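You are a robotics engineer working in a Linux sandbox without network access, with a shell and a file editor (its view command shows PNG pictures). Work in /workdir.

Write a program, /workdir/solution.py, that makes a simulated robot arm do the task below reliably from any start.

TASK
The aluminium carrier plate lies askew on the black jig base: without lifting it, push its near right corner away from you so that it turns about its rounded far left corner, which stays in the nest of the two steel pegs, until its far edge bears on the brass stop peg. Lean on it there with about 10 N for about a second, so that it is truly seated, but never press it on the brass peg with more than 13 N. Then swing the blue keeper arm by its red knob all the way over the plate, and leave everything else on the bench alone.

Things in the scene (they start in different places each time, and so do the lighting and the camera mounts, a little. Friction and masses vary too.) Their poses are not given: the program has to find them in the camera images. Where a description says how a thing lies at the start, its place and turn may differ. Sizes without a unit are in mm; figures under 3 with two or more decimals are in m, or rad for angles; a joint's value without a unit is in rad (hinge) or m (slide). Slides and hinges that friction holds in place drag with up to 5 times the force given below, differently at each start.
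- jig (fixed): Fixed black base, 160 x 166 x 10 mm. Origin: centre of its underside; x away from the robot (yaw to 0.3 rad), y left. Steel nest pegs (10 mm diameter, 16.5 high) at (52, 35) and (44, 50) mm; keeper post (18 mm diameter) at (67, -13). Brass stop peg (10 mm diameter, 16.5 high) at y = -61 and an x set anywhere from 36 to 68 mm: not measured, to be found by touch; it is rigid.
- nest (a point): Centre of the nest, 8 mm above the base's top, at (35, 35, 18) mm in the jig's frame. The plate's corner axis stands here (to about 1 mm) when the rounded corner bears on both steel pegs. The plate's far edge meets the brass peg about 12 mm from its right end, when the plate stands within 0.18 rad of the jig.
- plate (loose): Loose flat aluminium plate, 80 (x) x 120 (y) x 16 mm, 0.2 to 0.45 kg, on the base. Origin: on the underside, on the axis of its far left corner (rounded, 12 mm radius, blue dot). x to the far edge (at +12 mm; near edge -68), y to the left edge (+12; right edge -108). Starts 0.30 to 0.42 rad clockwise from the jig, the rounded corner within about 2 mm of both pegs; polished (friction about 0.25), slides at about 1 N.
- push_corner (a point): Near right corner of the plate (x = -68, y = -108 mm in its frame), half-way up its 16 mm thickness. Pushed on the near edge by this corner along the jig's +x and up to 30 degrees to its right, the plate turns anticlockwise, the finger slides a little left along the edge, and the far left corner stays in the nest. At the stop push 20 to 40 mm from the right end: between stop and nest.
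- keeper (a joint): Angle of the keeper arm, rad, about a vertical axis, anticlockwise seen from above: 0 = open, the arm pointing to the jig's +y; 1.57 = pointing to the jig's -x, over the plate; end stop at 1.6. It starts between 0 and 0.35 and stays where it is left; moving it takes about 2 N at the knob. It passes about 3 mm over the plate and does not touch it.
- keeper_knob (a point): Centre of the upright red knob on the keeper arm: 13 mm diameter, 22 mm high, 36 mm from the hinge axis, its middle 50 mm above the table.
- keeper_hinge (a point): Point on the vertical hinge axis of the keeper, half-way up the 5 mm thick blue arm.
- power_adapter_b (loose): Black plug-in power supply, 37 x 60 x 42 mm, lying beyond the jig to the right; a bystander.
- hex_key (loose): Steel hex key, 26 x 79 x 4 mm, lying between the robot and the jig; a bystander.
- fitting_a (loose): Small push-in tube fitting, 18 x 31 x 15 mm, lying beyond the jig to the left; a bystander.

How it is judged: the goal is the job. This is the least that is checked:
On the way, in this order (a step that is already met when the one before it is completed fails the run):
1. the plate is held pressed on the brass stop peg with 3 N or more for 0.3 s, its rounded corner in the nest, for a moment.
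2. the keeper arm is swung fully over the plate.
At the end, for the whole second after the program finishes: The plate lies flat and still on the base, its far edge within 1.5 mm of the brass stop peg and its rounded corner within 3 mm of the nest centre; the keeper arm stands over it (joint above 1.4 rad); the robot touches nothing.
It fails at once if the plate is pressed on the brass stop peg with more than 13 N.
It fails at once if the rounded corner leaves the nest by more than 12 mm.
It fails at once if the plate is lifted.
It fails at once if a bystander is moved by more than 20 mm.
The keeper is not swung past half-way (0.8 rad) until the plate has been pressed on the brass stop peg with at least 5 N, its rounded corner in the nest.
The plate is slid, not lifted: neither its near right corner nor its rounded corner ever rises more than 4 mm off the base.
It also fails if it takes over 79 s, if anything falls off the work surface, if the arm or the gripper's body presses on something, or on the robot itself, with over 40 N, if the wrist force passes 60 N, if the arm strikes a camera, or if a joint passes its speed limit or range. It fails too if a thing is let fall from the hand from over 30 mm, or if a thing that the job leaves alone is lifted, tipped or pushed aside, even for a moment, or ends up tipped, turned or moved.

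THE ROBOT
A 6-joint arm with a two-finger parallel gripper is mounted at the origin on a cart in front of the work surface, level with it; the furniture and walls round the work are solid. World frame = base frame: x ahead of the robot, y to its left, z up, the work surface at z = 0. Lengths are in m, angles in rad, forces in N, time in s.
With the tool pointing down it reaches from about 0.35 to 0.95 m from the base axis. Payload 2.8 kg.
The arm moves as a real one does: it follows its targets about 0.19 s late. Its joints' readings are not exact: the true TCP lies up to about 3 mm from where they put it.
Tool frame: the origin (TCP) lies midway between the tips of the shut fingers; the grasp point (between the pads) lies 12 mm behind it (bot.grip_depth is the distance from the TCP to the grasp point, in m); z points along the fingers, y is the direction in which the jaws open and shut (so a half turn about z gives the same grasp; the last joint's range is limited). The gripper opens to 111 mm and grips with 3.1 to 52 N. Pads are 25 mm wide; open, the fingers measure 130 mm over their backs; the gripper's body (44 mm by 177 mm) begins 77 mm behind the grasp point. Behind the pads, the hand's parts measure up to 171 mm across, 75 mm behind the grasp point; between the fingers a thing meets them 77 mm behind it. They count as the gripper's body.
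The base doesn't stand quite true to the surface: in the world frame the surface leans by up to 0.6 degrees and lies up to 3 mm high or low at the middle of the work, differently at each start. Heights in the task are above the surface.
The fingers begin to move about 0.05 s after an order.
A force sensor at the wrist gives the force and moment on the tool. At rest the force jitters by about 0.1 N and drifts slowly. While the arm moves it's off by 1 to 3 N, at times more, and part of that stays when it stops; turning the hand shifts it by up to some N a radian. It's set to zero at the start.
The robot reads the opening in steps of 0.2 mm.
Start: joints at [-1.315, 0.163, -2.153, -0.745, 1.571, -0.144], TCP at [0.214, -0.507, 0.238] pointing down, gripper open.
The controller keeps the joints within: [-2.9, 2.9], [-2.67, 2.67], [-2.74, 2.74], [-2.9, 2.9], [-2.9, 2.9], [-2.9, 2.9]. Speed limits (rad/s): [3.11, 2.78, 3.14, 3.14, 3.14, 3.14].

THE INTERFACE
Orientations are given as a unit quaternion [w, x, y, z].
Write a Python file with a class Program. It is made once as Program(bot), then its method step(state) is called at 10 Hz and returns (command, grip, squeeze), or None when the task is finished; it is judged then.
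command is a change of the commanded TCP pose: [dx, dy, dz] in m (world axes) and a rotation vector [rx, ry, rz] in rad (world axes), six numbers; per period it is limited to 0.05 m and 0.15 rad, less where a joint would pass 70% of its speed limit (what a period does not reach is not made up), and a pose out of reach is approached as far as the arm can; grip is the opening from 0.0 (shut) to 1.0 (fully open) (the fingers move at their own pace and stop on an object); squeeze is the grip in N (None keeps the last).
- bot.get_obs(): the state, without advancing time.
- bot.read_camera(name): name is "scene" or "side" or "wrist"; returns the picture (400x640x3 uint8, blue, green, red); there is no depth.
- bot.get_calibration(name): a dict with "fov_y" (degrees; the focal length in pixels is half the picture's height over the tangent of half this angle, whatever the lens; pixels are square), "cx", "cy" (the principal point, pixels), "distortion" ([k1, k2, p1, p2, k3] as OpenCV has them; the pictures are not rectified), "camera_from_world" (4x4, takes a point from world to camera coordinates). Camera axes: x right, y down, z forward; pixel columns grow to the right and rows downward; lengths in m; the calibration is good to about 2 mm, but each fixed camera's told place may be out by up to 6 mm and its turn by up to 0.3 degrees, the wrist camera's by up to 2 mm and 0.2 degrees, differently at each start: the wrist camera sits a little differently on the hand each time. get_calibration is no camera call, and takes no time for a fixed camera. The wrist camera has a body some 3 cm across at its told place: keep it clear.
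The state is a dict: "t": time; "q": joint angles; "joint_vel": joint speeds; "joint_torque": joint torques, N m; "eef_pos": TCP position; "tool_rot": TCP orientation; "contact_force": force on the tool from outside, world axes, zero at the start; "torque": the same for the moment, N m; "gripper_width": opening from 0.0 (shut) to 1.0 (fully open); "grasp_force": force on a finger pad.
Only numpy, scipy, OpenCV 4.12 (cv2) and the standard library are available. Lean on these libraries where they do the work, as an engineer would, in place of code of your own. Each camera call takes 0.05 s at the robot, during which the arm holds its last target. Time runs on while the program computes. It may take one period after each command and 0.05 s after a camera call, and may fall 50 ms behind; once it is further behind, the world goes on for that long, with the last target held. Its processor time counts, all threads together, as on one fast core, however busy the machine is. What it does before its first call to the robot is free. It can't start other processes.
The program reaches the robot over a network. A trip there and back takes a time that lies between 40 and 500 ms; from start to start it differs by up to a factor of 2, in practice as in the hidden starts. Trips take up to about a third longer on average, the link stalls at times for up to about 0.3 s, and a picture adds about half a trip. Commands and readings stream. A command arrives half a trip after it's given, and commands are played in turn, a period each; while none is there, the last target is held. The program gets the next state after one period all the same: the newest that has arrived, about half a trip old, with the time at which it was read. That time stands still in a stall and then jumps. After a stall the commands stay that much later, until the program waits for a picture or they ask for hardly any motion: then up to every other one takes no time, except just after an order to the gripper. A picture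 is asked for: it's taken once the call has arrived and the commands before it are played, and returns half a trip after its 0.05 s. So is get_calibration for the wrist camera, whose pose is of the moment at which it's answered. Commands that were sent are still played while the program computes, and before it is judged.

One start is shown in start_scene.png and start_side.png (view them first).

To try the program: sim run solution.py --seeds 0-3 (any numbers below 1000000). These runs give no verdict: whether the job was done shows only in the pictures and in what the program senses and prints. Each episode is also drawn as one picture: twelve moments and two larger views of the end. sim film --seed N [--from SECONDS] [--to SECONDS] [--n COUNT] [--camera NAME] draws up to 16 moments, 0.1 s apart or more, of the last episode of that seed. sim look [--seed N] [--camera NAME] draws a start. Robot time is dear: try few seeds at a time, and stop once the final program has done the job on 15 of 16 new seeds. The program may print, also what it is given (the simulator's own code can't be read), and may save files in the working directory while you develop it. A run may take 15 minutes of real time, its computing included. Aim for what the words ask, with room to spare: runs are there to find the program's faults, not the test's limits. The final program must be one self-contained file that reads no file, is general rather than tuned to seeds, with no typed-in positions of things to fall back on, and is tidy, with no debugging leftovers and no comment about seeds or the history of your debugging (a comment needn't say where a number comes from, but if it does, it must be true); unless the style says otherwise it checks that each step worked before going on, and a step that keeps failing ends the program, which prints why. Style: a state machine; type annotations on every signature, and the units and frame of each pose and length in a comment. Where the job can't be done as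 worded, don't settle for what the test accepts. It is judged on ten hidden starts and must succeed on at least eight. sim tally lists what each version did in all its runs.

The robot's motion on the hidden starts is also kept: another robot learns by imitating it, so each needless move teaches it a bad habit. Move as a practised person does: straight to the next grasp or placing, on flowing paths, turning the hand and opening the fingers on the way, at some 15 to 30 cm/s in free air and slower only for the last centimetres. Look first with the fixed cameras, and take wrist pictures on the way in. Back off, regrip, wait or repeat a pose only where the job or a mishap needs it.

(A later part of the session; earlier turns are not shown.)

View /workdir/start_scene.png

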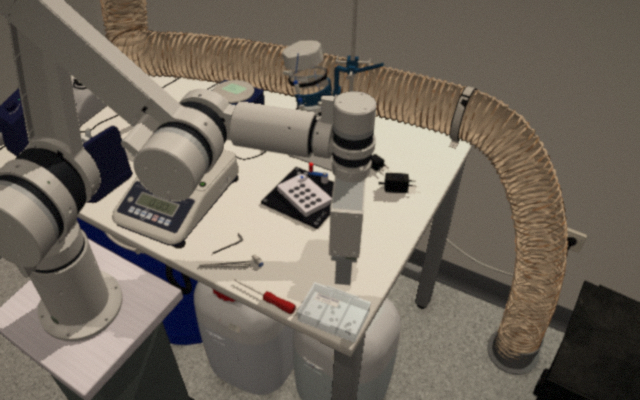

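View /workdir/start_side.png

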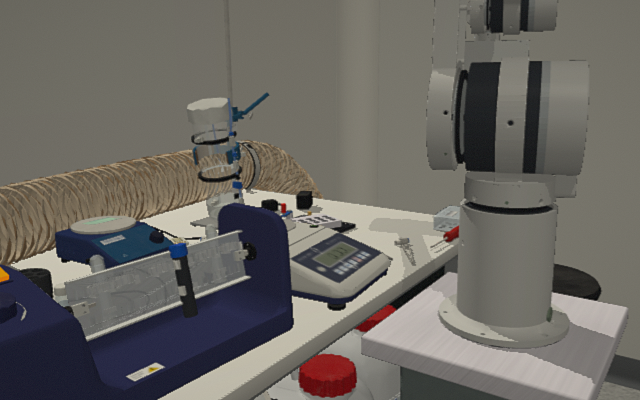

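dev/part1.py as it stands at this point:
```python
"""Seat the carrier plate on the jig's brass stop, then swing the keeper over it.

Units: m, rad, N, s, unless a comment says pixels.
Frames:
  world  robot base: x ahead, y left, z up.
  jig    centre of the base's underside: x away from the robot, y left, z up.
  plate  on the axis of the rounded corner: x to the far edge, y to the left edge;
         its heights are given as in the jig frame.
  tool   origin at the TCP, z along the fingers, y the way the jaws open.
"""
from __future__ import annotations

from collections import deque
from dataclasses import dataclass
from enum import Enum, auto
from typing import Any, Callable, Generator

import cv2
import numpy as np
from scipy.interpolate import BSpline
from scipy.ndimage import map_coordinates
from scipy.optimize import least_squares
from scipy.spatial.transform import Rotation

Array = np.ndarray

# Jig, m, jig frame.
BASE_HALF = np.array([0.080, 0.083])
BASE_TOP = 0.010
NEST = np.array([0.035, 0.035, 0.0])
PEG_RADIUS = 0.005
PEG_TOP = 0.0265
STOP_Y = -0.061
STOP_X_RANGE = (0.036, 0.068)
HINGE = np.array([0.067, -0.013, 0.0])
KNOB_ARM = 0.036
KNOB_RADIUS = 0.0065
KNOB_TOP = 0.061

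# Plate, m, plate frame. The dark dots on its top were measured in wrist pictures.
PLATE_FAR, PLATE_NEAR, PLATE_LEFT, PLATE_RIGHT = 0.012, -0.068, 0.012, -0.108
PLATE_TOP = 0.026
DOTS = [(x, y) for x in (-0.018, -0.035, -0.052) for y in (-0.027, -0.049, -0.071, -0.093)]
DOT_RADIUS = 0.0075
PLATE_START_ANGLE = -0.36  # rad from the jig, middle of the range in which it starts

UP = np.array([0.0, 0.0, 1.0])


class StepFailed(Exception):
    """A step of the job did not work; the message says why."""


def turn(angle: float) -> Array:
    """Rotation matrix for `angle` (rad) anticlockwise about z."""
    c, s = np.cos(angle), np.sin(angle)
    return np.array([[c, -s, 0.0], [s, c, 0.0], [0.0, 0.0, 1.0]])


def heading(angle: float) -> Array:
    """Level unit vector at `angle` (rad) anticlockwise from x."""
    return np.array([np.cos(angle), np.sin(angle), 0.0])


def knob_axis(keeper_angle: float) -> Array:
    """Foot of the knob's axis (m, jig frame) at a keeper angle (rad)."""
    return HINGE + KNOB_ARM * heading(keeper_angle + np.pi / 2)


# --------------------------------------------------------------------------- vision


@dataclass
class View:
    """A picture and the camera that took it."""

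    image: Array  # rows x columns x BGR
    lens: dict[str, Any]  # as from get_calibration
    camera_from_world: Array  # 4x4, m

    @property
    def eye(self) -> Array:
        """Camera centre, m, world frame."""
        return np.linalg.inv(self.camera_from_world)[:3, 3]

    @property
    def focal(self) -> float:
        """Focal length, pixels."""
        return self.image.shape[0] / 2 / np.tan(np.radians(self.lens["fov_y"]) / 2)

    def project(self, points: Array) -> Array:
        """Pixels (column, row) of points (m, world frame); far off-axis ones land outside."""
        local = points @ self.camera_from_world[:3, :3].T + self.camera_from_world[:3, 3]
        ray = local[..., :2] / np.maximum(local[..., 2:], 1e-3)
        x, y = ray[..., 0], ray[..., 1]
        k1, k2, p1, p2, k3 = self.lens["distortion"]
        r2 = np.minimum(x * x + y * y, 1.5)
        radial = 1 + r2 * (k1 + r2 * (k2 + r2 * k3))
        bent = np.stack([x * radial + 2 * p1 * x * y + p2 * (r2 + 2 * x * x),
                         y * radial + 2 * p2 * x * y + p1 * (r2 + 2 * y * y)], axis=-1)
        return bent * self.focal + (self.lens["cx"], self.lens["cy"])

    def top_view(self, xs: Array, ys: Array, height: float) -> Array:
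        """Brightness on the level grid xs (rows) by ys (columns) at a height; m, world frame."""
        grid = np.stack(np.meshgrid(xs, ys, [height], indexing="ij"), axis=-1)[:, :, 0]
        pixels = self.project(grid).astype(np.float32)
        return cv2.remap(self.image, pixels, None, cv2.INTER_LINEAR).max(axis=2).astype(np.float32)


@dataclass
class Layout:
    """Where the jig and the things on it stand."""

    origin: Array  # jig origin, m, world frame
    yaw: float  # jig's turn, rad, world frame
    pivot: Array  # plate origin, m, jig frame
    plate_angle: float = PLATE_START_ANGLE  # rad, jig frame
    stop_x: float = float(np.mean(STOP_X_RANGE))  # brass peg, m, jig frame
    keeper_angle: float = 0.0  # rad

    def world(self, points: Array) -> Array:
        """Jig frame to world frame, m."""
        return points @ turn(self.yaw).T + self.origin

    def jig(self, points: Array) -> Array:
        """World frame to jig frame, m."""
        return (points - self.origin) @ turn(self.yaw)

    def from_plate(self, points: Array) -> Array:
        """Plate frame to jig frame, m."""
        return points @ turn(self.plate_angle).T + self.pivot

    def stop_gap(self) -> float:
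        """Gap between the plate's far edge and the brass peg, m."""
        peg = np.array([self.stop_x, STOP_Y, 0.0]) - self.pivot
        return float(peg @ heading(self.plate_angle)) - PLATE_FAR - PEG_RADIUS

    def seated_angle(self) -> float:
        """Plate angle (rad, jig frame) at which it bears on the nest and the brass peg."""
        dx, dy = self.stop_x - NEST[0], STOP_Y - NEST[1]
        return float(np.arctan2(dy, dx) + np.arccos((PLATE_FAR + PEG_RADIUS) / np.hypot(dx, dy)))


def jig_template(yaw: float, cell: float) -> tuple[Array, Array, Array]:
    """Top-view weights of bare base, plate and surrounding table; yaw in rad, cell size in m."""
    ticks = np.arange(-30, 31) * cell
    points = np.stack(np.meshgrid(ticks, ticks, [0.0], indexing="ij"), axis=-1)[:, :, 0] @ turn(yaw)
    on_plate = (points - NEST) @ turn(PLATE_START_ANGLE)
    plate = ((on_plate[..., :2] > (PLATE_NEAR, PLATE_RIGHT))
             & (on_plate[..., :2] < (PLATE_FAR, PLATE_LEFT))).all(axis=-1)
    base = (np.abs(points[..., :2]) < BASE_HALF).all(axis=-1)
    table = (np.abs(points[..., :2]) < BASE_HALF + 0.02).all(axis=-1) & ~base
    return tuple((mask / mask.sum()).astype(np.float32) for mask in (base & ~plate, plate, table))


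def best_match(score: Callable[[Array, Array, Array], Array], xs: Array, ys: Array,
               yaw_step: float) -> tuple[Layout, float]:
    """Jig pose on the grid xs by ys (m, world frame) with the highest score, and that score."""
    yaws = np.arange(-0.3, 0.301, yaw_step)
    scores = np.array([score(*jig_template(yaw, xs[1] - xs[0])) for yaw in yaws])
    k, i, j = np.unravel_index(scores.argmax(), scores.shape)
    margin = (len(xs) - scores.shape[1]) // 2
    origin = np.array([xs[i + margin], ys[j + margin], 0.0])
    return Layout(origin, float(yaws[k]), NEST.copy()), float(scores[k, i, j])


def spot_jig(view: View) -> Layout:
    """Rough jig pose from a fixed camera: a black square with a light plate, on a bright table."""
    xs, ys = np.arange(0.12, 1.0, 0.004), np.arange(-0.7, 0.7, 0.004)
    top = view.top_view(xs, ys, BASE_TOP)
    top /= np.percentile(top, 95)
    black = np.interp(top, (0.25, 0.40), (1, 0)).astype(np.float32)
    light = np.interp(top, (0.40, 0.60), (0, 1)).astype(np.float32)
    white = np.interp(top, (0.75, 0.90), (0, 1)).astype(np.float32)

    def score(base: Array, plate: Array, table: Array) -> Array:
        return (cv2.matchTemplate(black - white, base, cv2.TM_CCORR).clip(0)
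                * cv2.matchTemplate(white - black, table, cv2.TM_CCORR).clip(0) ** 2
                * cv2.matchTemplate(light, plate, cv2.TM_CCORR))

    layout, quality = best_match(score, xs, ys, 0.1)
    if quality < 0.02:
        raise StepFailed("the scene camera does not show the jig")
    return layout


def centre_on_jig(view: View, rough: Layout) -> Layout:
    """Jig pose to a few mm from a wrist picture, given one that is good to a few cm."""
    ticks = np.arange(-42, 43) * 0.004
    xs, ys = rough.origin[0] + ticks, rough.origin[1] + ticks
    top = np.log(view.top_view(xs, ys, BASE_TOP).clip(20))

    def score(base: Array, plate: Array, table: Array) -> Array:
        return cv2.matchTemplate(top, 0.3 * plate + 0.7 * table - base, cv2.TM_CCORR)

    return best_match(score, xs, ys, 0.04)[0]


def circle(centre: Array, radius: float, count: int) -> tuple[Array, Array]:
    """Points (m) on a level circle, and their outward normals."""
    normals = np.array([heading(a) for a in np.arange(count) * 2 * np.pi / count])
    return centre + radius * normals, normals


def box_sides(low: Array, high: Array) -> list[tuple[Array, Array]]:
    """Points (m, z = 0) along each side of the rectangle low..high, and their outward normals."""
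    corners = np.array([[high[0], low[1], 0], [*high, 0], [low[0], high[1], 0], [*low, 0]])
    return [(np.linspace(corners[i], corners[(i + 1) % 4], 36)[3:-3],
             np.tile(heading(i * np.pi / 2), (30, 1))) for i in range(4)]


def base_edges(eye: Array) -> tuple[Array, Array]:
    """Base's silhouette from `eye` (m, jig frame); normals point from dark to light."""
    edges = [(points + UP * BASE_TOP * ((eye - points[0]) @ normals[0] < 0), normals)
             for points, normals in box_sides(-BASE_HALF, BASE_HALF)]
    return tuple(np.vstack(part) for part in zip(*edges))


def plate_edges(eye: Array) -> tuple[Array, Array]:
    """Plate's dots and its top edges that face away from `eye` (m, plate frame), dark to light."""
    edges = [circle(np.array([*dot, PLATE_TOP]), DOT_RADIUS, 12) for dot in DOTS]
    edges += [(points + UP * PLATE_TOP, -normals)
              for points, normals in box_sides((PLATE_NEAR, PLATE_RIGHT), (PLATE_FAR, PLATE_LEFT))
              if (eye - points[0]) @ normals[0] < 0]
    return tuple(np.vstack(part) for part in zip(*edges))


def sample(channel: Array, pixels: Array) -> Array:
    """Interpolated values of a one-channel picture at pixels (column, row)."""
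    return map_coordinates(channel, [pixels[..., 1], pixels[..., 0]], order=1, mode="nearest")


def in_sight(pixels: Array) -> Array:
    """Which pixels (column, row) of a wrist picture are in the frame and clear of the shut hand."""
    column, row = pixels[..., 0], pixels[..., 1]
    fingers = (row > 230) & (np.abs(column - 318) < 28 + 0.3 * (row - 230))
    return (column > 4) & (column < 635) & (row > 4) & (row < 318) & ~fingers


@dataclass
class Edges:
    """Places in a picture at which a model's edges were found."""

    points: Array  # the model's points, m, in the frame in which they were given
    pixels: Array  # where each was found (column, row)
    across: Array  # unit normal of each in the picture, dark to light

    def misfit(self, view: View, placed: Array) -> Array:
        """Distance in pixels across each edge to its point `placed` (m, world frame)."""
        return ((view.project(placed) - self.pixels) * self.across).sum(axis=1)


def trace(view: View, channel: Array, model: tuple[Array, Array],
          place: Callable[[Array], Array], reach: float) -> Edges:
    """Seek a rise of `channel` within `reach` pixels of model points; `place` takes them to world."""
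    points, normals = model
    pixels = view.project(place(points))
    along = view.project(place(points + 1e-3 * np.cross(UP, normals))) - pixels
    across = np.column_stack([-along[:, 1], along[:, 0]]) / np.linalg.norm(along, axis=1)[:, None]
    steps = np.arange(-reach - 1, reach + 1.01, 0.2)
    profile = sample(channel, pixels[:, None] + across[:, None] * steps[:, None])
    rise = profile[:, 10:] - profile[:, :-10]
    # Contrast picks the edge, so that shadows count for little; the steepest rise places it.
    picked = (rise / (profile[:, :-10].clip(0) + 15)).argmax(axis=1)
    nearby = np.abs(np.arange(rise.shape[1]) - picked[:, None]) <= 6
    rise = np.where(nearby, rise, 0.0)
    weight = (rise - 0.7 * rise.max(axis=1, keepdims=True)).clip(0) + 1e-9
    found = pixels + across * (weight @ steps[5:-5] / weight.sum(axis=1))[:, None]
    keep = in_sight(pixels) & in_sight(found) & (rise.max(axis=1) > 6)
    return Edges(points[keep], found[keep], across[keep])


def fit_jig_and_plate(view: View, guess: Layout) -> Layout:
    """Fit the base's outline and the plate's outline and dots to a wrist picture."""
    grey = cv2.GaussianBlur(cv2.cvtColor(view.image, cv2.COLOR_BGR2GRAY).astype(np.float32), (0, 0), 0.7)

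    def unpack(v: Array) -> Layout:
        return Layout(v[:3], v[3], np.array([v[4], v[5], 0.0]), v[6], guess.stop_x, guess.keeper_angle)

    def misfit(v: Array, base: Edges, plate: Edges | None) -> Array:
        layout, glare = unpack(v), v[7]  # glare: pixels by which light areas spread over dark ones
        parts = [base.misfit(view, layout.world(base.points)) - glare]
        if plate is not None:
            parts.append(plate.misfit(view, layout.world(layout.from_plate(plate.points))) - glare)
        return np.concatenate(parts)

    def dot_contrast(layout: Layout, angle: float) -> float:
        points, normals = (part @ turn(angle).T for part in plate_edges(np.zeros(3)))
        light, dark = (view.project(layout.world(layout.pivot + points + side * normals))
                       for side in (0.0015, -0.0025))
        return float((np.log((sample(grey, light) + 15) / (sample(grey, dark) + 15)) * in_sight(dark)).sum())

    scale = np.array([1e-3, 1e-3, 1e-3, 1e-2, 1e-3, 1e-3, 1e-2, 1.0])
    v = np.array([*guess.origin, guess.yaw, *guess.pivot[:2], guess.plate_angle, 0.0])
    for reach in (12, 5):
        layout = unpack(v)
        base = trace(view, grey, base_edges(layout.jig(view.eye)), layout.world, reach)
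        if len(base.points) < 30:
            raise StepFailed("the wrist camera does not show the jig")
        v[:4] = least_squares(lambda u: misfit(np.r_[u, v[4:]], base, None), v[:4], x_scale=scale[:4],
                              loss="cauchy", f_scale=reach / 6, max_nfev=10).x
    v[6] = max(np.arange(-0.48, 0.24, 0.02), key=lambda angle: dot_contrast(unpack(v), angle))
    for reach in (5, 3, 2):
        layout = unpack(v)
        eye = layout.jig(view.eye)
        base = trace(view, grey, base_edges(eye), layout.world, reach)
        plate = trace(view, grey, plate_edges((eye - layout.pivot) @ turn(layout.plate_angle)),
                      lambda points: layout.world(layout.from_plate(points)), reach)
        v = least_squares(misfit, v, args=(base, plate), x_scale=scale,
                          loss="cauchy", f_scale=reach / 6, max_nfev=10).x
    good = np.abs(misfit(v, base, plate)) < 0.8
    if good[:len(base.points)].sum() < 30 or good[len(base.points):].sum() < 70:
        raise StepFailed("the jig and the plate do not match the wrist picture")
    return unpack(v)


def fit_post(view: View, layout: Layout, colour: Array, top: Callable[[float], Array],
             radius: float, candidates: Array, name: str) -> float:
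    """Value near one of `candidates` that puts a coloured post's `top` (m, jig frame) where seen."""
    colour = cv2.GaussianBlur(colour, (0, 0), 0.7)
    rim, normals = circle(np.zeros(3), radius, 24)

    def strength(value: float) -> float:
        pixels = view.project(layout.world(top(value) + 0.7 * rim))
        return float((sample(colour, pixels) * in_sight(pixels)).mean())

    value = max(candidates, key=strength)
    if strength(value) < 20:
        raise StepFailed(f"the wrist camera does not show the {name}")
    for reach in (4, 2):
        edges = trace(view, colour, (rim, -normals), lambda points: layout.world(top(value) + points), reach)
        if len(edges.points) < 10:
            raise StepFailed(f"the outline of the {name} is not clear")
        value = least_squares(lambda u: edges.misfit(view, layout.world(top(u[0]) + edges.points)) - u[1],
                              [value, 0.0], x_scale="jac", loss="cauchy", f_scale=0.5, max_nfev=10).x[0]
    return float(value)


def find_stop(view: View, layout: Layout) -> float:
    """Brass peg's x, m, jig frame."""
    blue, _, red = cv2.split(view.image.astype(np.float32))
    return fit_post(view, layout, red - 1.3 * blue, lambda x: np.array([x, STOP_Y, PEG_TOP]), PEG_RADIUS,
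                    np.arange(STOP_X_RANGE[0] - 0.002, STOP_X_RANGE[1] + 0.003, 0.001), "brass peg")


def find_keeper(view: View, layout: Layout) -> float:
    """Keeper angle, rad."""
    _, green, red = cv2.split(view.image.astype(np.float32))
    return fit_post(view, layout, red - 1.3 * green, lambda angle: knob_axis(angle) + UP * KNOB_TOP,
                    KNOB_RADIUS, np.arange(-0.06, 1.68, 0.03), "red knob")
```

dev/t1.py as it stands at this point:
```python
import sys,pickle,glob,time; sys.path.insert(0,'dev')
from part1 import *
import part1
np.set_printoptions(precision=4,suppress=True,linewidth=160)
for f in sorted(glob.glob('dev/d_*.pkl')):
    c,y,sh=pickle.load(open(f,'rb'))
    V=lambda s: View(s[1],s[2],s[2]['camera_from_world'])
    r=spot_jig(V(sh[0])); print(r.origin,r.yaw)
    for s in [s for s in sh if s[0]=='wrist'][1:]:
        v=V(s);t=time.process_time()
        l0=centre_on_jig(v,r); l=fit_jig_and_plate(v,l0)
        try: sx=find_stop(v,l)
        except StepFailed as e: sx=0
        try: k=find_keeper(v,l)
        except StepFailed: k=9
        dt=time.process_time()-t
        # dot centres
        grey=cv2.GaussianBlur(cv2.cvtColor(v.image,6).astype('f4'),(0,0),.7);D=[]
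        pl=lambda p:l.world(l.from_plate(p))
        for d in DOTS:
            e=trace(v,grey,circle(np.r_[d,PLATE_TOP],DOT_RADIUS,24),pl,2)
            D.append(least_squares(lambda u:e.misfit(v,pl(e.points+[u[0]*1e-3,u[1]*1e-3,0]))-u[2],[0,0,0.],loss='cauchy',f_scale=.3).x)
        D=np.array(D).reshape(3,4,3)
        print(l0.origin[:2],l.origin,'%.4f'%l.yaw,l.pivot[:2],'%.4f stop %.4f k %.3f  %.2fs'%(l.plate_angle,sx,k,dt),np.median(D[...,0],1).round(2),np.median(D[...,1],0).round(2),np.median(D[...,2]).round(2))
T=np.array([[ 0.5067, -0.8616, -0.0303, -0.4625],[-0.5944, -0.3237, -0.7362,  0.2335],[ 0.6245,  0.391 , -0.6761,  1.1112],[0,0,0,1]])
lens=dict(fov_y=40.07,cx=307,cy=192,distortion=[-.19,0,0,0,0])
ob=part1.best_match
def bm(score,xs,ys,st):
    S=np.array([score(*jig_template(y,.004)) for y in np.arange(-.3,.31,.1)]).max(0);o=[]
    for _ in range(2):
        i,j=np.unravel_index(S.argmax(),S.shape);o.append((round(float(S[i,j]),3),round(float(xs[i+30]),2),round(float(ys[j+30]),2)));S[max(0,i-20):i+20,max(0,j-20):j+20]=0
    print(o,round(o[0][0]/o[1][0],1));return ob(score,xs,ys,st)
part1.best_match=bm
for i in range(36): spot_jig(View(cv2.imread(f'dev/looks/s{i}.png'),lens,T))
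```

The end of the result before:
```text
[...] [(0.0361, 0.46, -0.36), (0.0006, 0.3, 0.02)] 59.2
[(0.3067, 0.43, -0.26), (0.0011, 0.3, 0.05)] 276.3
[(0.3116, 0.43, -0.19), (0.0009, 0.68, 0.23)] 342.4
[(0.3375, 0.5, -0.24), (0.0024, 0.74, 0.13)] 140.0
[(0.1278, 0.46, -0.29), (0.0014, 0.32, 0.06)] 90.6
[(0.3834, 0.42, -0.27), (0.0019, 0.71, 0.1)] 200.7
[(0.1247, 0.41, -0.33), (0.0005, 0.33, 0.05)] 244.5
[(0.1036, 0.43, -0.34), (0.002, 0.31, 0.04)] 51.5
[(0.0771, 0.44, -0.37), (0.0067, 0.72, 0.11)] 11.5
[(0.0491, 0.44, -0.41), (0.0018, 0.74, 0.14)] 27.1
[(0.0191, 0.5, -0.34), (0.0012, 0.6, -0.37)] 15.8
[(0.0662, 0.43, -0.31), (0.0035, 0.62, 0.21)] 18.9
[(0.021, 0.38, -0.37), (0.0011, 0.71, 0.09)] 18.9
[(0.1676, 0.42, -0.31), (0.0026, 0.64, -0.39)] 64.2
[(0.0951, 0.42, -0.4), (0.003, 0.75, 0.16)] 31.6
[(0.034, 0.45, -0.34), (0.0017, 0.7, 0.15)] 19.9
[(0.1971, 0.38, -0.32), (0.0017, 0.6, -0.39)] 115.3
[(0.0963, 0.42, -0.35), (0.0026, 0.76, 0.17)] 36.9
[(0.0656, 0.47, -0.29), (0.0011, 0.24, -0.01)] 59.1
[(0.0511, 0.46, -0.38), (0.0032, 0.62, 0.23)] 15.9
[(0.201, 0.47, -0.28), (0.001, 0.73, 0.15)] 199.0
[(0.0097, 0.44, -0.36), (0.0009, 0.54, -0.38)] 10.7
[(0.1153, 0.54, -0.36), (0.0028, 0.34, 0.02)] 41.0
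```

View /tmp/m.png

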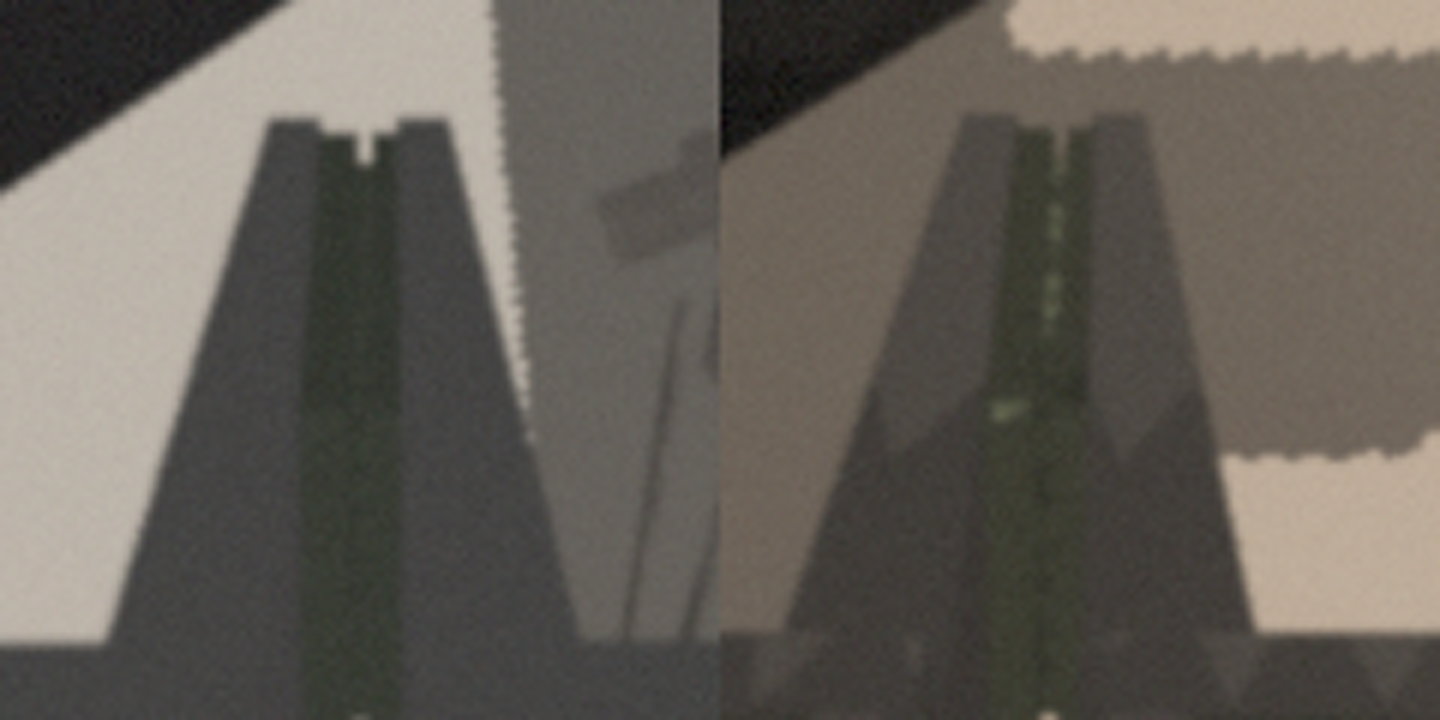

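```bash
cd /workdir; for g in 1.0 2.2; do echo gamma $g; mkdir -p /tmp/g; sed "s|grey = cv2.GaussianBlur(cv2.cvtColor(view.image, cv2.COLOR_BGR2GRAY).astype(np.float32), (0, 0), 0.7)|grey = cv2.GaussianBlur(400*(cv2.cvtColor(view.image, cv2.COLOR_BGR2GRAY).astype(np.float32)/255)**$g, (0, 0), 0.7)|; s|    return unpack(v)$|    print('glare %.2f'%v[7],end=' '); return unpack(v)|" dev/part1.py > /tmp/g/part1.py; sed "s|'dev')|'/tmp/g')|; /^T=/,\$d; s|cv2.cvtColor(v.image,6).astype('f4')|400*(cv2.cvtColor(v.image,6).astype('f4')/255)**$g|" dev/t1.py > /tmp/g/t1.py; python3 /tmp/g/t1.py;  sed "s|'dev')|'/tmp/g')|; /^T=/,\$d; /tip/d; s|cv2.cvtColor(v.image,6).astype('f4')|400*(cv2.cvtColor(v.image,6).astype('f4')/255)**$g|" dev/t2.py > /tmp/g/t2.py; done; python3 /tmp/g/t2.py
```

```text
gamma 1.0
[ 0.42  -0.244  0.   ] -0.3
glare 0.27 [ 0.416 -0.244] [ 0.4164 -0.2438  0.0008] -0.2945 [0.0351 0.035 ] -0.3212 stop 0.0628 k -0.010  0.14s [ 0.18  0.04 -0.12] [ 0.29  0.12 -0.07 -0.18] 0.26
glare 0.16 [ 0.416 -0.244] [ 0.4163 -0.2434  0.002 ] -0.2955 [0.0351 0.0348] -0.3213 stop 0.0628 k 9.000  0.13s [ 0.2   0.07 -0.09] [ 0.32  0.1  -0.05 -0.26] 0.15
glare 0.27 [ 0.416 -0.244] [ 0.4164 -0.2446  0.0019] -0.2940 [0.0347 0.0348] -0.3222 stop 0.0625 k -0.004  0.15s [ 0.09 -0.03 -0.17] [ 0.27  0.1  -0.03 -0.24] 0.24
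[ 0.488 -0.264  0.   ] -0.19999999999999998
glare 0.21 [ 0.488 -0.272] [ 0.4887 -0.2727 -0.004 ] -0.2512 [0.0346 0.0347] -0.3524 stop 0.0559 k 0.039  0.14s [ 0.2   0.08 -0.08] [ 0.29  0.11 -0.05 -0.2 ] 0.24
glare 0.13 [ 0.492 -0.276] [ 0.4893 -0.2727 -0.0029] -0.2517 [0.0346 0.0346] -0.3527 stop 0.0560 k 9.000  0.14s [ 0.23  0.11 -0.08] [ 0.33  0.11 -0.08 -0.28] 0.08
glare 0.24 [ 0.488 -0.276] [ 0.4884 -0.2735 -0.0031] -0.2512 [0.0341 0.0344] -0.3525 stop 0.0523 k 0.044  0.15s [ 0.09 -0.04 -0.17] [ 0.36  0.16  0.01 -0.16] 0.22
[ 0.508 -0.22   0.   ] 0.3000000000000001
glare 0.15 [ 0.508 -0.224] [ 0.5061 -0.2231 -0.0035] 0.2650 [0.0354 0.0351] -0.3302 stop 0.0472 k 0.156  0.14s [ 0.16 -0.03 -0.2 ] [ 0.32  0.13 -0.01 -0.24] 0.15
glare 0.11 [ 0.508 -0.224] [ 0.5053 -0.2228 -0.0017] 0.2662 [0.0358 0.0348] -0.3307 stop 0.0472 k 9.000  0.14s [ 0.22  0.05 -0.03] [ 0.13  0.05 -0.08 -0.17] 0.09
glare 0.20 [ 0.504 -0.224] [ 0.505  -0.2223 -0.0029] 0.2647 [0.0349 0.035 ] -0.3294 stop 0.0467 k 0.163  0.14s [ 0.09 -0.08 -0.33] [ 0.38  0.18 -0.01 -0.22] 0.1
gamma 2.2
[ 0.42  -0.244  0.   ] -0.3
glare -0.03 [ 0.416 -0.244] [ 0.4164 -0.2438  0.001 ] -0.2952 [0.035 0.035] -0.3205 stop 0.0628 k -0.008  0.12s [ 0.22  0.09 -0.09] [ 0.3   0.14 -0.06 -0.16] 0.06
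glare -0.08 [ 0.416 -0.244] [ 0.4162 -0.2436  0.0021] -0.2974 [0.0349 0.0352] -0.3184 stop 0.0628 k 9.000  0.11s [ 0.23  0.09 -0.06] [ 0.29  0.1  -0.03 -0.25] -0.04
glare -0.05 [ 0.416 -0.244] [ 0.4163 -0.2446  0.0019] -0.2940 [0.0347 0.0348] -0.3223 stop 0.0587 k -0.005  0.13s [ 0.1  -0.01 -0.16] [ 0.28  0.1  -0.04 -0.23] -0.01
[ 0.488 -0.264  0.   ] -0.19999999999999998
glare -0.07 [ 0.488 -0.272] [ 0.4886 -0.2728 -0.0039] -0.2506 [0.0345 0.0347] -0.3527 stop 0.0558 k 0.040  0.12s [ 0.25  0.14 -0.04] [ 0.27  0.11 -0.04 -0.19] 0.04
glare -0.14 [ 0.492 -0.276] [ 0.4894 -0.2728 -0.003 ] -0.2519 [0.0345 0.0348] -0.3522 stop 0.0559 k 0.037  0.12s [ 0.26  0.13 -0.06] [ 0.33  0.11 -0.09 -0.31] -0.11
glare -0.06 [ 0.488 -0.276] [ 0.4884 -0.2736 -0.0033] -0.2511 [0.0341 0.0345] -0.3532 stop 0.0524 k 0.043  0.13s [ 0.14 -0.02 -0.15] [ 0.32  0.1  -0.05 -0.22] 0.02
[ 0.508 -0.22   0.   ] 0.3000000000000001
glare -0.13 [ 0.508 -0.224] [ 0.5061 -0.223  -0.0034] 0.2647 [0.0353 0.0351] -0.3296 stop 0.0471 k 0.158  0.12s [ 0.2   0.01 -0.19] [ 0.35  0.16  0.03 -0.2 ] -0.05
glare -0.16 [ 0.508 -0.224] [ 0.5057 -0.2227 -0.0022] 0.2650 [0.0355 0.035 ] -0.3296 stop 0.0471 k 9.000  0.11s [ 0.26  0.07 -0.06] [ 0.22  0.08 -0.11 -0.22] -0.13
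glare -0.06 [ 0.504 -0.224] [ 0.505  -0.2222 -0.0029] 0.2652 [0.035  0.0349] -0.3304 stop 0.0467 k 0.162  0.12s [ 0.09 -0.09 -0.35] [ 0.39  0.19  0.02 -0.19] -0.08
glare -0.03 [ 0.04 -0.09  0.02 -0.05] [1. 1. 0. 1.] [-0.17 -0.13  0.14  1.46] [ 1.14  0.67  0.37  0.9  -0.45 -0.28 -0.31  1.09   nan   nan  1.1   0.97]
glare -0.08 [-0.     nan  0.09 -0.07] [1. 1. 1. 0.] [-0.35   nan -0.01  0.58] [  nan   nan   nan   nan   nan   nan -0.37  1.17   nan   nan  1.17  0.72]
glare -0.05 [-0.18 -0.07 -0.02 -0.04] [1. 1. 1. 1.] [-0.11 -0.07 -0.2   0.22] [ 0.71  0.51 -0.06  0.59 -0.78 -0.39   nan   nan  0.56 -0.28  0.8   0.91]
glare -0.07 [ 0.05 -0.23  0.02 -0.17] [1. 1. 0. 1.] [-0.24 -0.15 -0.18 -0.02] [ 1.17  0.57  0.51  0.78 -0.24 -0.38 -0.53  1.     nan   nan  1.18  1.21]
glare -0.14 [-0.08   nan -0.06 -0.18] [1. 1. 1. 0.] [-0.35   nan -0.13  0.01] [ 1.19  0.65   nan   nan   nan   nan -0.44  0.82   nan   nan  1.    0.8 ]
glare -0.06 [ 0.07 -0.08 -0.07 -0.09] [1. 1. 1. 1.] [-0.2  -0.04 -0.39  0.02] [ 0.79  0.55  0.12  0.66 -0.64 -0.42   nan   nan  0.68 -0.29  0.89  0.94]
glare -0.13 [-0.14 -0.15 -0.12 -0.13] [1. 1. 0. 1.] [-0.16 -0.31 -0.08  0.58] [ 1.6   0.45  0.72  0.64 -0.34 -0.59 -0.21  0.97   nan   nan  1.34  0.89]
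glare -0.16 [-0.09   nan  0.2  -0.17] [1. 1. 1. 0.] [-0.32   nan -0.16  0.56] [-0.05 -0.74   nan   nan   nan   nan -0.29  0.57   nan   nan  1.49  0.71]
glare -0.06 [ 0.03 -0.19 -0.   -0.09] [1. 1. 1. 1.] [-0.02 -0.21 -0.14  0.28] [ 1.17  0.45  0.5   0.51 -0.51 -0.68   nan   nan  0.86  0.14  0.88  0.85]
```

```bash
cd /workdir; python3 - <<'E'
s=open('dev/part1.py').read()
s=s.replace("for x in (-0.018, -0.035, -0.052) for y in (-0.027, -0.049, -0.071, -0.093)","for x in (-0.0178, -0.0350, -0.0522) for y in (-0.0267, -0.0489, -0.0711, -0.0932)")
a=s.index('    def score(base: Array, plate: Array, table: Array) -> Array:\n        return (cv2.matchTemplate(black'); b=s.index('        raise StepFailed("the scene camera')
s=s[:a]+'''    def correlate(picture: Array, weights: Array) -> Array:
        return cv2.matchTemplate(picture, weights / weights.sum(), cv2.TM_CCORR)

    def outline(square: Array, axis: int) -> Array:
        """Share of the square's two sides across `axis` that has black inside and white outside."""
        return sum(correlate(np.roll(black, 2 * way, axis) * np.roll(white, -2 * way, axis),
                             (square - np.roll(square, -way, axis)).clip(0)) for way in (1, -1)) / 2

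    def score(base: Array, plate: Array, table: Array) -> Array:
        square = (base + plate > 0).astype(np.float32)
        return (correlate(black - white, base).clip(0) * correlate(white - black, table).clip(0)
                * correlate(light, plate) * outline(square, 0) * outline(square, 1))

    layout, quality = best_match(score, xs, ys, 0.1)
    if quality < 2e-4:
'''+s[b:]
open('dev/part1.py','w').write(s)
E
(cat dev/part1.py; cat <<'E'
import pickle
np.set_printoptions(precision=2,suppress=True,linewidth=200)
class Program:
    def __init__(s,bot):
        s.bot=bot; s.g=s.run(); s.shots=[]; s.log=[]; s.tag=''
    def shot(s,c):
        im=s.bot.read_camera(c); cal=s.bot.get_calibration(c); s.shots.append((c,im,cal,s.bot.get_obs())); return View(im,cal,cal['camera_from_world'])
    def move(s,p,yaw,n,w0=4):
        p=np.array(p);u=np.arange(n+1)/n; w=np.diff(u*u*(3-2*u))
        dp=p-s.p;dy=yaw-s.yaw
        for k in w: s.p=s.p+dp*k; yield np.r_[dp*k,0,0,dy*k],0.,30.
        s.yaw=yaw
        yield from s.wait(w0)
    def wait(s,n):
        for k in range(n): yield np.zeros(6),0.,30.
    def run(s):
        st=s.bot.get_obs(); s.p=st['eef_pos'].copy(); m=Rotation.from_quat(st['tool_rot'],scalar_first=True).as_matrix(); s.yaw=np.arctan2(m[1,0],m[0,0])
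        r=spot_jig(s.shot('scene'))
        yield from s.move(r.world(np.array([-.075,0,.13])),r.yaw+.35-np.pi/2,18)
        v=s.shot('wrist'); l=fit_jig_and_plate(v,centre_on_jig(v,r)); l.stop_x=find_stop(v,l); print(l,l.seated_angle())
        yaw=l.yaw+.35-np.pi/2; corner=turn(l.yaw+.35)@np.array([.008,-.0125,0])
        th=l.seated_angle()
        A=l.from_plate(np.array([-.068,-.097,.016])); E=NEST+turn(th)@np.array([-.068,-.080,.016]); d=(E-A)/np.linalg.norm(E-A); n=heading(th)
        W=lambda p:l.world(p)-corner
        yield from s.move(W(A-.008*d),yaw,12,0); s.tag='push'
        yield from s.move(W(E-.005*n),yaw,16,6)
        v=s.shot('wrist')
        try:
            m=fit_jig_and_plate(v,l); m.stop_x=find_stop(v,m); print(m,m.stop_gap())
        except StepFailed as e: print(e)
        nw=heading(th+l.yaw); s.tag='creep'; f0=s.st['contact_force'].copy()
        for i in range(130):
            if (s.st['contact_force']-f0)@nw<-7: break
            s.p=s.p+nw*8e-5; yield np.r_[nw*8e-5,0,0,0],0.,30.
        s.tag='hold'
        yield from s.wait(20); v=s.shot('wrist')
        try:
            m=fit_jig_and_plate(v,l); m.stop_x=find_stop(v,m); print(m,m.stop_gap())
        except StepFailed as e: print(e)
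        s.tag='back'
        yield from s.move(s.p-nw*.008,yaw,8,8)
        yield from s.move(s.p+UP*.07,yaw,8,0)
        yield from s.move(l.world(np.array([.095,.03,.09])),l.yaw-1.1-np.pi/2,18); s.shot('wrist')
        pickle.dump((l,s.shots,s.log,W(E),th),open('dev/e_%03d.pkl'%(l.origin[0]*1000),'wb'))
        Rp=turn(th+l.yaw)
        for i,(tag,p,st) in enumerate(s.log):
            if tag and (tag!='creep' or i%2): print(tag,'%.2f'%st['t'],(p-W(E))@Rp*1e3,(st['eef_pos']-W(E))@Rp*1e3,st['contact_force']@Rp,'%.3f'%st['torque'][2])
    def step(s,st):
        s.st=st
        if hasattr(s,'p'): s.log.append((s.tag,s.p.copy(),st))
        return next(s.g,None)
E
) > dev/p2.py; sim run dev/p2.py --seeds 1
```

```text
seed 1: ran (21.76 s, 0.21 s of it while the program computed)
  peaks (forces smoothed over 0.04 s; joint_speed as a share of its limit): {'wrist_N': 11.78, 'joint_speed': 0.45}
  printed:
    Layout(origin=array([ 0.51, -0.22, -0.  ]), yaw=np.float64(0.26445220904595285), pivot=array([0.04, 0.04, 0.  ]), plate_angle=np.float64(-0.32873513835357304), stop_x=0.046903358391596255, keeper_angle=0.0) -0.053291263627108565
    Layout(origin=array([ 0.51, -0.22, -0.  ]), yaw=np.float64(0.2646115384923406), pivot=array([0.04, 0.04, 0.  ]), plate_angle=np.float64(-0.11706661767964281), stop_x=0.04727820074062573, keeper_angle=0.0) 0.0050564145903815175
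    Layout(origin=array([ 0.51, -0.22, -0.  ]), yaw=np.float64(0.2648182043827684), pivot=array([0.04, 0.04, 0.  ]), plate_angle=np.float64(-0.06599842597106895), stop_x=0.04696573667217424, keeper_angle=0.0) 8.788871728909482e-05
    push 3.96 [-31.3    6.94   0.  ] [-29.81  12.41   5.48] [-0.52  0.61 -1.76] 0.002
    push 4.06 [-30.46   6.72   0.  ] [-30.47  10.45   1.24] [ 0.65  0.66 -0.26] 0.010
    push 4.17 [-29.15   6.37   0.  ] [-30.59   8.24   0.79] [-0.1   0.43 -0.25] 0.021
    push 4.27 [-27.45   5.92   0.  ] [-30.02   6.75   1.4 ] [ 0.39 -0.01  0.05] 0.004
    push 4.37 [-25.43   5.39   0.  ] [-28.94   5.39   2.05] [0.28 0.1  0.76] -0.014
    push 4.47 [-23.18   4.8    0.  ] [-27.53   3.53   2.93] [ 0.12  0.38 -0.32] 0.004
    push 4.57 [-20.78   4.16   0.  ] [-26.43   2.11   3.  ] [0.47 0.22 0.12] 0.003
    push 4.67 [-18.3    3.51   0.  ] [-25.74   1.45   1.86] [ 0.06 -0.34 -0.29] -0.006
    push 4.77 [-15.82   2.85   0.  ] [-23.56   1.63   1.07] [-0.74  0.06  0.19] -0.011
    push 4.87 [-13.42   2.22   0.  ] [-20.61   1.96   0.77] [-0.67  0.    0.18] -0.006
    push 4.97 [-11.17   1.63   0.  ] [-17.57   1.94   0.77] [-1.56 -0.89  0.12] -0.034
    push 5.07 [-9.16  1.1  -0.  ] [-14.87   1.7    0.74] [-1.73 -0.32  0.22] -0.017
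    push 5.17 [-7.45  0.65 -0.  ] [-12.43   1.28   0.71] [-1.43 -0.15  0.39] -0.010
    push 5.27 [-6.14  0.3  -0.  ] [-10.29   0.83   0.67] [-1.09  0.17 -0.32] -0.028
    push 5.37 [-5.3   0.08 -0.  ] [-8.46  0.41  0.66] [-1.42 -0.29  0.21] -0.032
    push 5.47 [-5. -0. -0.] [-6.96  0.05  0.64] [-1.6  -0.23  0.26] -0.007
    push 5.57 [-5. -0. -0.] [-5.9  -0.23  0.64] [-0.69 -0.14  0.55] -0.026
    push 5.67 [-5. -0. -0.] [-5.32 -0.34  0.64] [-1.78 -0.49  0.16] -0.023
    push 5.77 [-5. -0. -0.] [-5.14 -0.45  0.61] [-1.89 -0.2   0.14] -0.041
    push 5.87 [-5. -0. -0.] [-5.09 -0.49  0.62] [-1.38 -0.37  0.31] -0.021
    push 5.97 [-5. -0. -0.] [-5.06 -0.46  0.64] [-1.94 -0.17  0.26] -0.019
    push 6.07 [-5. -0. -0.] [-5.06 -0.48  0.63] [-1.84 -0.35  0.13] -0.031
    creep 6.58 [-4.84 -0.   -0.  ] [-5.02 -0.46  0.62] [-1.91 -0.09  0.35] -0.036
    creep 6.78 [-4.68 -0.   -0.  ] [-4.93 -0.55  0.68] [-1.33 -0.05 -0.1 ] -0.011
    creep 6.97 [-4.52 -0.   -0.  ] [-4.79 -0.69  0.75] [-1.16  0.28 -0.19] 0.003
    creep 7.17 [-4.36 -0.   -0.  ] [-4.5  -0.27  0.57] [-1.66 -0.13  0.08] -0.012
    creep 7.38 [-4.2 -0.  -0. ] [-4.31 -0.28  0.61] [-1.48 -0.15 -0.14] -0.006
    creep 7.58 [-4.04 -0.   -0.  ] [-4.15 -0.39  0.69] [-1.1  -0.04 -0.2 ] -0.005
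    creep 7.78 [-3.88 -0.   -0.  ] [-4.02 -0.58  0.79] [-0.78  0.19 -0.06] 0.002
    creep 7.97 [-3.72 -0.   -0.  ] [-4.02 -0.57  0.65] [-0.03  0.01  0.39] 0.004
    creep 8.18 [-3.56 -0.   -0.  ] [-3.95 -0.66  0.67] [-0.46  0.46  0.54] 0.022
    creep 8.38 [-3.4 -0.  -0. ] [-3.42 -0.34  0.73] [-1.56 -0.54  0.46] -0.026
    creep 8.57 [-3.24 -0.   -0.  ] [-3.38 -0.26  0.36] [-0.95 -0.12  0.64] -0.010
    creep 8.78 [-3.08 -0.   -0.  ] [-3.34 -0.3   0.25] [-0.75 -0.17  0.7 ] -0.017
    creep 8.97 [-2.92 -0.   -0.  ] [-3.42 -0.21  0.03] [-0.92  0.43  0.25] 0.004
    creep 9.18 [-2.76 -0.   -0.  ] [-3.28 -0.36  0.13] [-0.56  0.21  0.16] 0.011
    creep 9.38 [-2.6 -0.  -0. ] [-2.93 -0.32  0.22] [-1.83 -0.86  0.24] -0.014
    creep 9.57 [-2.44 -0.   -0.  ] [-2.59 -0.21  0.3 ] [-1.28 -0.32  0.19] 0.002
    creep 9.78 [-2.28 -0.   -0.  ] [-2.59 -0.15  0.12] [-0.74  0.36  0.67] 0.003
    creep 9.97 [-2.12 -0.   -0.  ] [-2.43 -0.2   0.17] [-1.15  0.13 -0.05] 0.003
    creep 10.18 [-1.96 -0.   -0.  ] [-2.31 -0.34  0.24] [-0.85  0.14 -0.07] -0.003
    creep 10.37 [-1.8 -0.  -0. ] [-2.18 -0.51  0.33] [-0.78  0.12 -0.29] 0.003
    creep 10.57 [-1.64 -0.   -0.  ] [-1.79  0.04  0.14] [-1.41 -0.2   0.44] 0.000
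    creep 10.77 [-1.48 -0.   -0.  ] [-1.66 -0.06  0.2 ] [-1.27 -0.51 -0.03] -0.018
    creep 10.97 [-1.32 -0.   -0.  ] [-1.53 -0.17  0.27] [-0.74 -0.23  0.03] -0.033
    creep 11.18 [-1.16 -0.   -0.  ] [-1.35 -0.3   0.38] [-0.57  0.07 -0.41] 0.007
    creep 11.37 [-1. -0. -0.] [-1.24 -0.5   0.46] [-0.32  0.2  -0.19] -0.013
    creep 11.57 [-0.84 -0.   -0.  ] [-1.3  -0.41  0.25] [-0.56  0.02 -0.17] 0.013
    creep 11.78 [-0.68 -0.   -0.  ] [-0.8  -0.06  0.31] [-1.64 -0.69 -0.3 ] -0.037
    creep 11.97 [-0.52 -0.   -0.  ] [-0.74 -0.17  0.35] [-2.46 -0.49 -0.74] -0.019
    creep 12.18 [-0.36 -0.   -0.  ] [-0.7  -0.17  0.23] [-3.02  0.04  0.48] -0.029
    creep 12.37 [-0.2 -0.  -0. ] [-0.65 -0.21  0.25] [-3.34  0.7   0.51] -0.007
    creep 12.57 [-0.04 -0.   -0.  ] [-0.64 -0.25  0.2 ] [-3.97  1.24  0.83] -0.005
    creep 12.78 [ 0.12 -0.   -0.  ] [-0.48 -0.25  0.22] [-6.73  0.33  1.01] -0.047
    creep 12.97 [ 0.28 -0.   -0.  ] [-0.43 -0.26  0.22] [-7.8   0.08  1.44] -0.066
    creep 13.18 [ 0.44 -0.   -0.  ] [-0.39 -0.29  0.2 ] [-8.82  0.55  2.13] -0.049
    hold 13.38 [ 0.52 -0.   -0.  ] [-0.35 -0.26  0.17] [-9.6   1.    2.99] -0.056
    hold 13.47 [ 0.52 -0.   -0.  ] [-0.32 -0.31  0.21] [-10.24   0.99   3.35] -0.080
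    hold 13.57 [ 0.52 -0.   -0.  ] [-0.35 -0.29  0.16] [-10.15   1.     3.51] -0.079
    hold 13.68 [ 0.52 -0.   -0.  ] [-0.33 -0.29  0.14] [-10.33   1.     3.59] -0.049
    hold 13.78 [ 0.52 -0.   -0.  ] [-0.32 -0.3   0.18] [-10.18   1.25   3.41] -0.048
    hold 13.88 [ 0.52 -0.   -0.  ] [-0.33 -0.27  0.13] [-10.18   0.91   3.69] -0.067
    hold 13.97 [ 0.52 -0.   -0.  ] [-0.29 -0.29  0.18] [-10.46   1.01   3.34] -0.068
    hold 14.07 [ 0.52 -0.   -0.  ] [-0.34 -0.28  0.14] [-10.14   1.3    3.66] -0.063
    hold 14.18 [ 0.52 -0.   -0.  ] [-0.33 -0.29  0.13] [-10.24   1.12   3.54] -0.055
    hold 14.28 [ 0.52 -0.   -0.  ] [-0.35 -0.32  0.15] [-10.23   1.24   3.41] -0.067
    hold 14.38 [ 0.52 -0.   -0.  ] [-0.35 -0.29  0.15] [-10.29   1.23   3.65] -0.069
    hold 14.47 [ 0.52 -0.   -0.  ] [-0.33 -0.31  0.18] [-10.2    1.12   3.42] -0.063
    hold 14.57 [ 0.52 -0.   -0.  ] [-0.34 -0.27  0.14] [-10.21   1.15   3.56] -0.048
    hold 14.68 [ 0.52 -0.   -0.  ] [-0.34 -0.3   0.14] [-10.14   1.05   3.28] -0.067
    hold 14.78 [ 0.52 -0.   -0.  ] [-0.38 -0.28  0.13] [-10.17   1.11   3.34] -0.064
    hold 14.88 [ 0.52 -0.   -0.  ] [-0.35 -0.28  0.15] [-10.14   1.06   3.47] -0.072
    hold 14.97 [ 0.52 -0.   -0.  ] [-0.35 -0.28  0.13] [-10.18   1.03   3.64] -0.059
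    hold 15.07 [ 0.52 -0.   -0.  ] [-0.31 -0.33  0.19] [-10.12   1.29   3.47] -0.051
    hold 15.18 [ 0.52 -0.   -0.  ] [-0.36 -0.25  0.12] [-10.21   1.13   3.62] -0.059
    hold 15.28 [ 0.52 -0.   -0.  ] [-0.33 -0.3   0.18] [-10.42   1.26   3.46] -0.055
    back 15.68 [ 0.18 -0.   -0.  ] [-0.35 -0.29  0.17] [-10.3    1.22   3.51] -0.050
    back 15.78 [-0.73  0.   -0.  ] [-0.36 -0.25  0.11] [-10.49   1.06   3.37] -0.056
    back 15.88 [-2.01 -0.   -0.  ] [-0.38 -0.31  0.15] [-10.36   1.11   3.55] -0.068
    back 15.98 [-3.48 -0.   -0.  ] [-0.35 -0.31  0.16] [-10.26   1.16   3.54] -0.070
    back 16.07 [-4.95 -0.   -0.  ] [-0.31 -0.33  0.27] [-10.5    1.22   0.21] -0.061
    back 16.18 [-6.23 -0.   -0.  ] [-0.26 -0.37  0.49] [-11.6    2.37  -1.29] -0.068
    back 16.27 [-7.14 -0.   -0.  ] [-0.48 -0.16  0.45] [-7.12 -1.79 -1.45] -0.087
    back 16.38 [-7.48 -0.   -0.  ] [-0.69  0.33  0.68] [-2.76 -0.93 -1.  ] -0.035
    back 16.48 [-7.48 -0.   -0.  ] [-1.69  0.5   1.25] [-0.28 -0.04  0.  ] 0.008
    back 16.58 [-7.48 -0.   -0.  ] [-4.03  0.31  1.04] [-0.1   0.22 -0.29] 0.004
    back 16.68 [-7.48 -0.   -0.  ] [-5.62 -0.07  0.92] [0.2  0.29 0.46] -0.016
    back 16.78 [-7.48 -0.   -0.  ] [-6.51 -0.37  0.84] [-0.03  0.27 -0.05] 0.011
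    back 16.88 [-7.48 -0.   -0.  ] [-6.99 -0.57  0.86] [0.21 0.04 0.02] -0.016
    back 16.98 [-7.48 -0.   -0.  ] [-7.25 -0.57  0.81] [0.03 0.09 0.28] 0.001
    back 17.08 [-7.48 -0.   -0.  ] [-7.33 -0.6   0.83] [0.02 0.06 0.13] 0.000
    back 17.18 [-7.48 -0.   -0.  ] [-7.26 -0.51  0.85] [0.02 0.41 0.11] -0.017
    back 17.27 [-7.48 -0.    3.01] [-7.27 -0.51  0.86] [0.01 0.42 0.41] 0.008
    back 17.38 [-7.48 -0.   10.94] [-7.39 -0.43  0.84] [ 0.11  0.55 -0.52] 0.007
    back 17.48 [-7.48 -0.   22.15] [-6.95 -0.96  3.18] [ 0.91  0.07 -0.4 ] 0.001
    back 17.58 [-7.48 -0.   35.  ] [-7.25 -0.65  8.32] [ 0.25  0.54 -0.85] 0.011
    back 17.68 [-7.48 -0.   47.85] [-7.2  -0.68 17.96] [-0.79  0.52  0.21] 0.014
    back 17.78 [-7.48 -0.   59.06] [-6.69 -1.28 30.55] [ 0.28  0.25 -0.19] 0.008
    back 17.88 [-7.48 -0.   66.99] [-6.38 -1.66 43.57] [1.64 0.38 1.01] 0.008
    back 17.98 [-7.48 -0.   70.  ] [-6.14 -1.96 55.77] [ 0.04  0.22 -0.3 ] 0.003
    back 18.08 [-6.16  0.62 70.04] [-6.08 -2.03 65.46] [0.95 0.17 0.27] 0.009
    back 18.18 [-2.41  2.4  70.14] [-6.52 -1.51 70.28] [0.4  0.17 0.84] 0.016
    back 18.28 [ 3.48  5.17 70.3 ] [-7.35 -0.51 70.42] [0.53 0.51 0.61] 0.002
    back 18.38 [11.19  8.81 70.5 ] [-7.98  0.82 69.11] [ 0.31 -0.69  0.47] -0.009
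    back 18.48 [20.42 13.17 70.75] [-4.65  3.44 68.95] [-0.96  0.21  0.66] 0.010
    back 18.58 [30.87 18.11 71.04] [ 2.19  5.98 70.24] [-0.9   0.68 -0.31] 0.020
    back 18.68 [42.23 23.47 71.34] [10.85  9.27 71.95] [-0.28 -1.45  0.66] -0.004
    back 18.78 [54.21 29.13 71.67] [20.8  13.33 73.23] [-1.78  1.94  1.57] 0.019
    back 18.88 [66.48 34.92 72.  ] [31.48 18.3  73.45] [-0.55 -0.43  1.81] -0.001
    back 18.98 [78.76 40.72 72.33] [42.97 23.65 73.61] [-1.38  1.61 -0.02] 0.015
    back 19.08 [90.73 46.37 72.66] [54.98 29.13 73.91] [ 0.31 -1.1  -0.77] -0.014
    back 19.18 [102.09  51.74  72.96] [66.17 34.27 74.27] [-2.43 -1.12 -0.22] -0.002
    back 19.27 [112.54  56.67  73.25] [78.19 39.83 74.56] [ 1.71 -0.62  0.12] -0.005
    back 19.38 [121.78  61.03  73.5 ] [90.77 45.63 74.9 ] [ 0.69 -0.66  0.1 ] -0.015
    back 19.48 [129.49  64.67  73.7 ] [101.6   50.7   75.15] [-1.43 -0.65 -0.34] 0.005
    back 19.58 [135.37  67.45  73.86] [111.42  55.26  75.42] [-0.56 -0.63 -0.35] -0.012
    back 19.68 [139.13  69.22  73.96] [119.88  59.23  75.62] [-2.43 -0.4   0.28] -0.008
    back 19.78 [140.44  69.85  74.  ] [126.63  62.47  75.71] [ 0.85 -2.14  0.85] -0.004
    back 19.88 [140.44  69.85  74.  ] [131.46  64.71  75.82] [ 0.25 -0.01  0.18] -0.002
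    back 19.98 [140.44  69.85  74.  ] [134.1   65.98  75.88] [-0.96  0.14  0.09] -0.000
    back 20.08 [140.44  69.85  74.  ] [136.81  66.95  75.92] [-0.96  0.49  0.04] 0.001
    back 20.18 [140.44  69.85  74.  ] [138.39  68.02  75.3 ] [-0.37  0.24  0.22] -0.000
seed 1 drawn, picture: /workdir/pics/film_5_1.png
1 run
```

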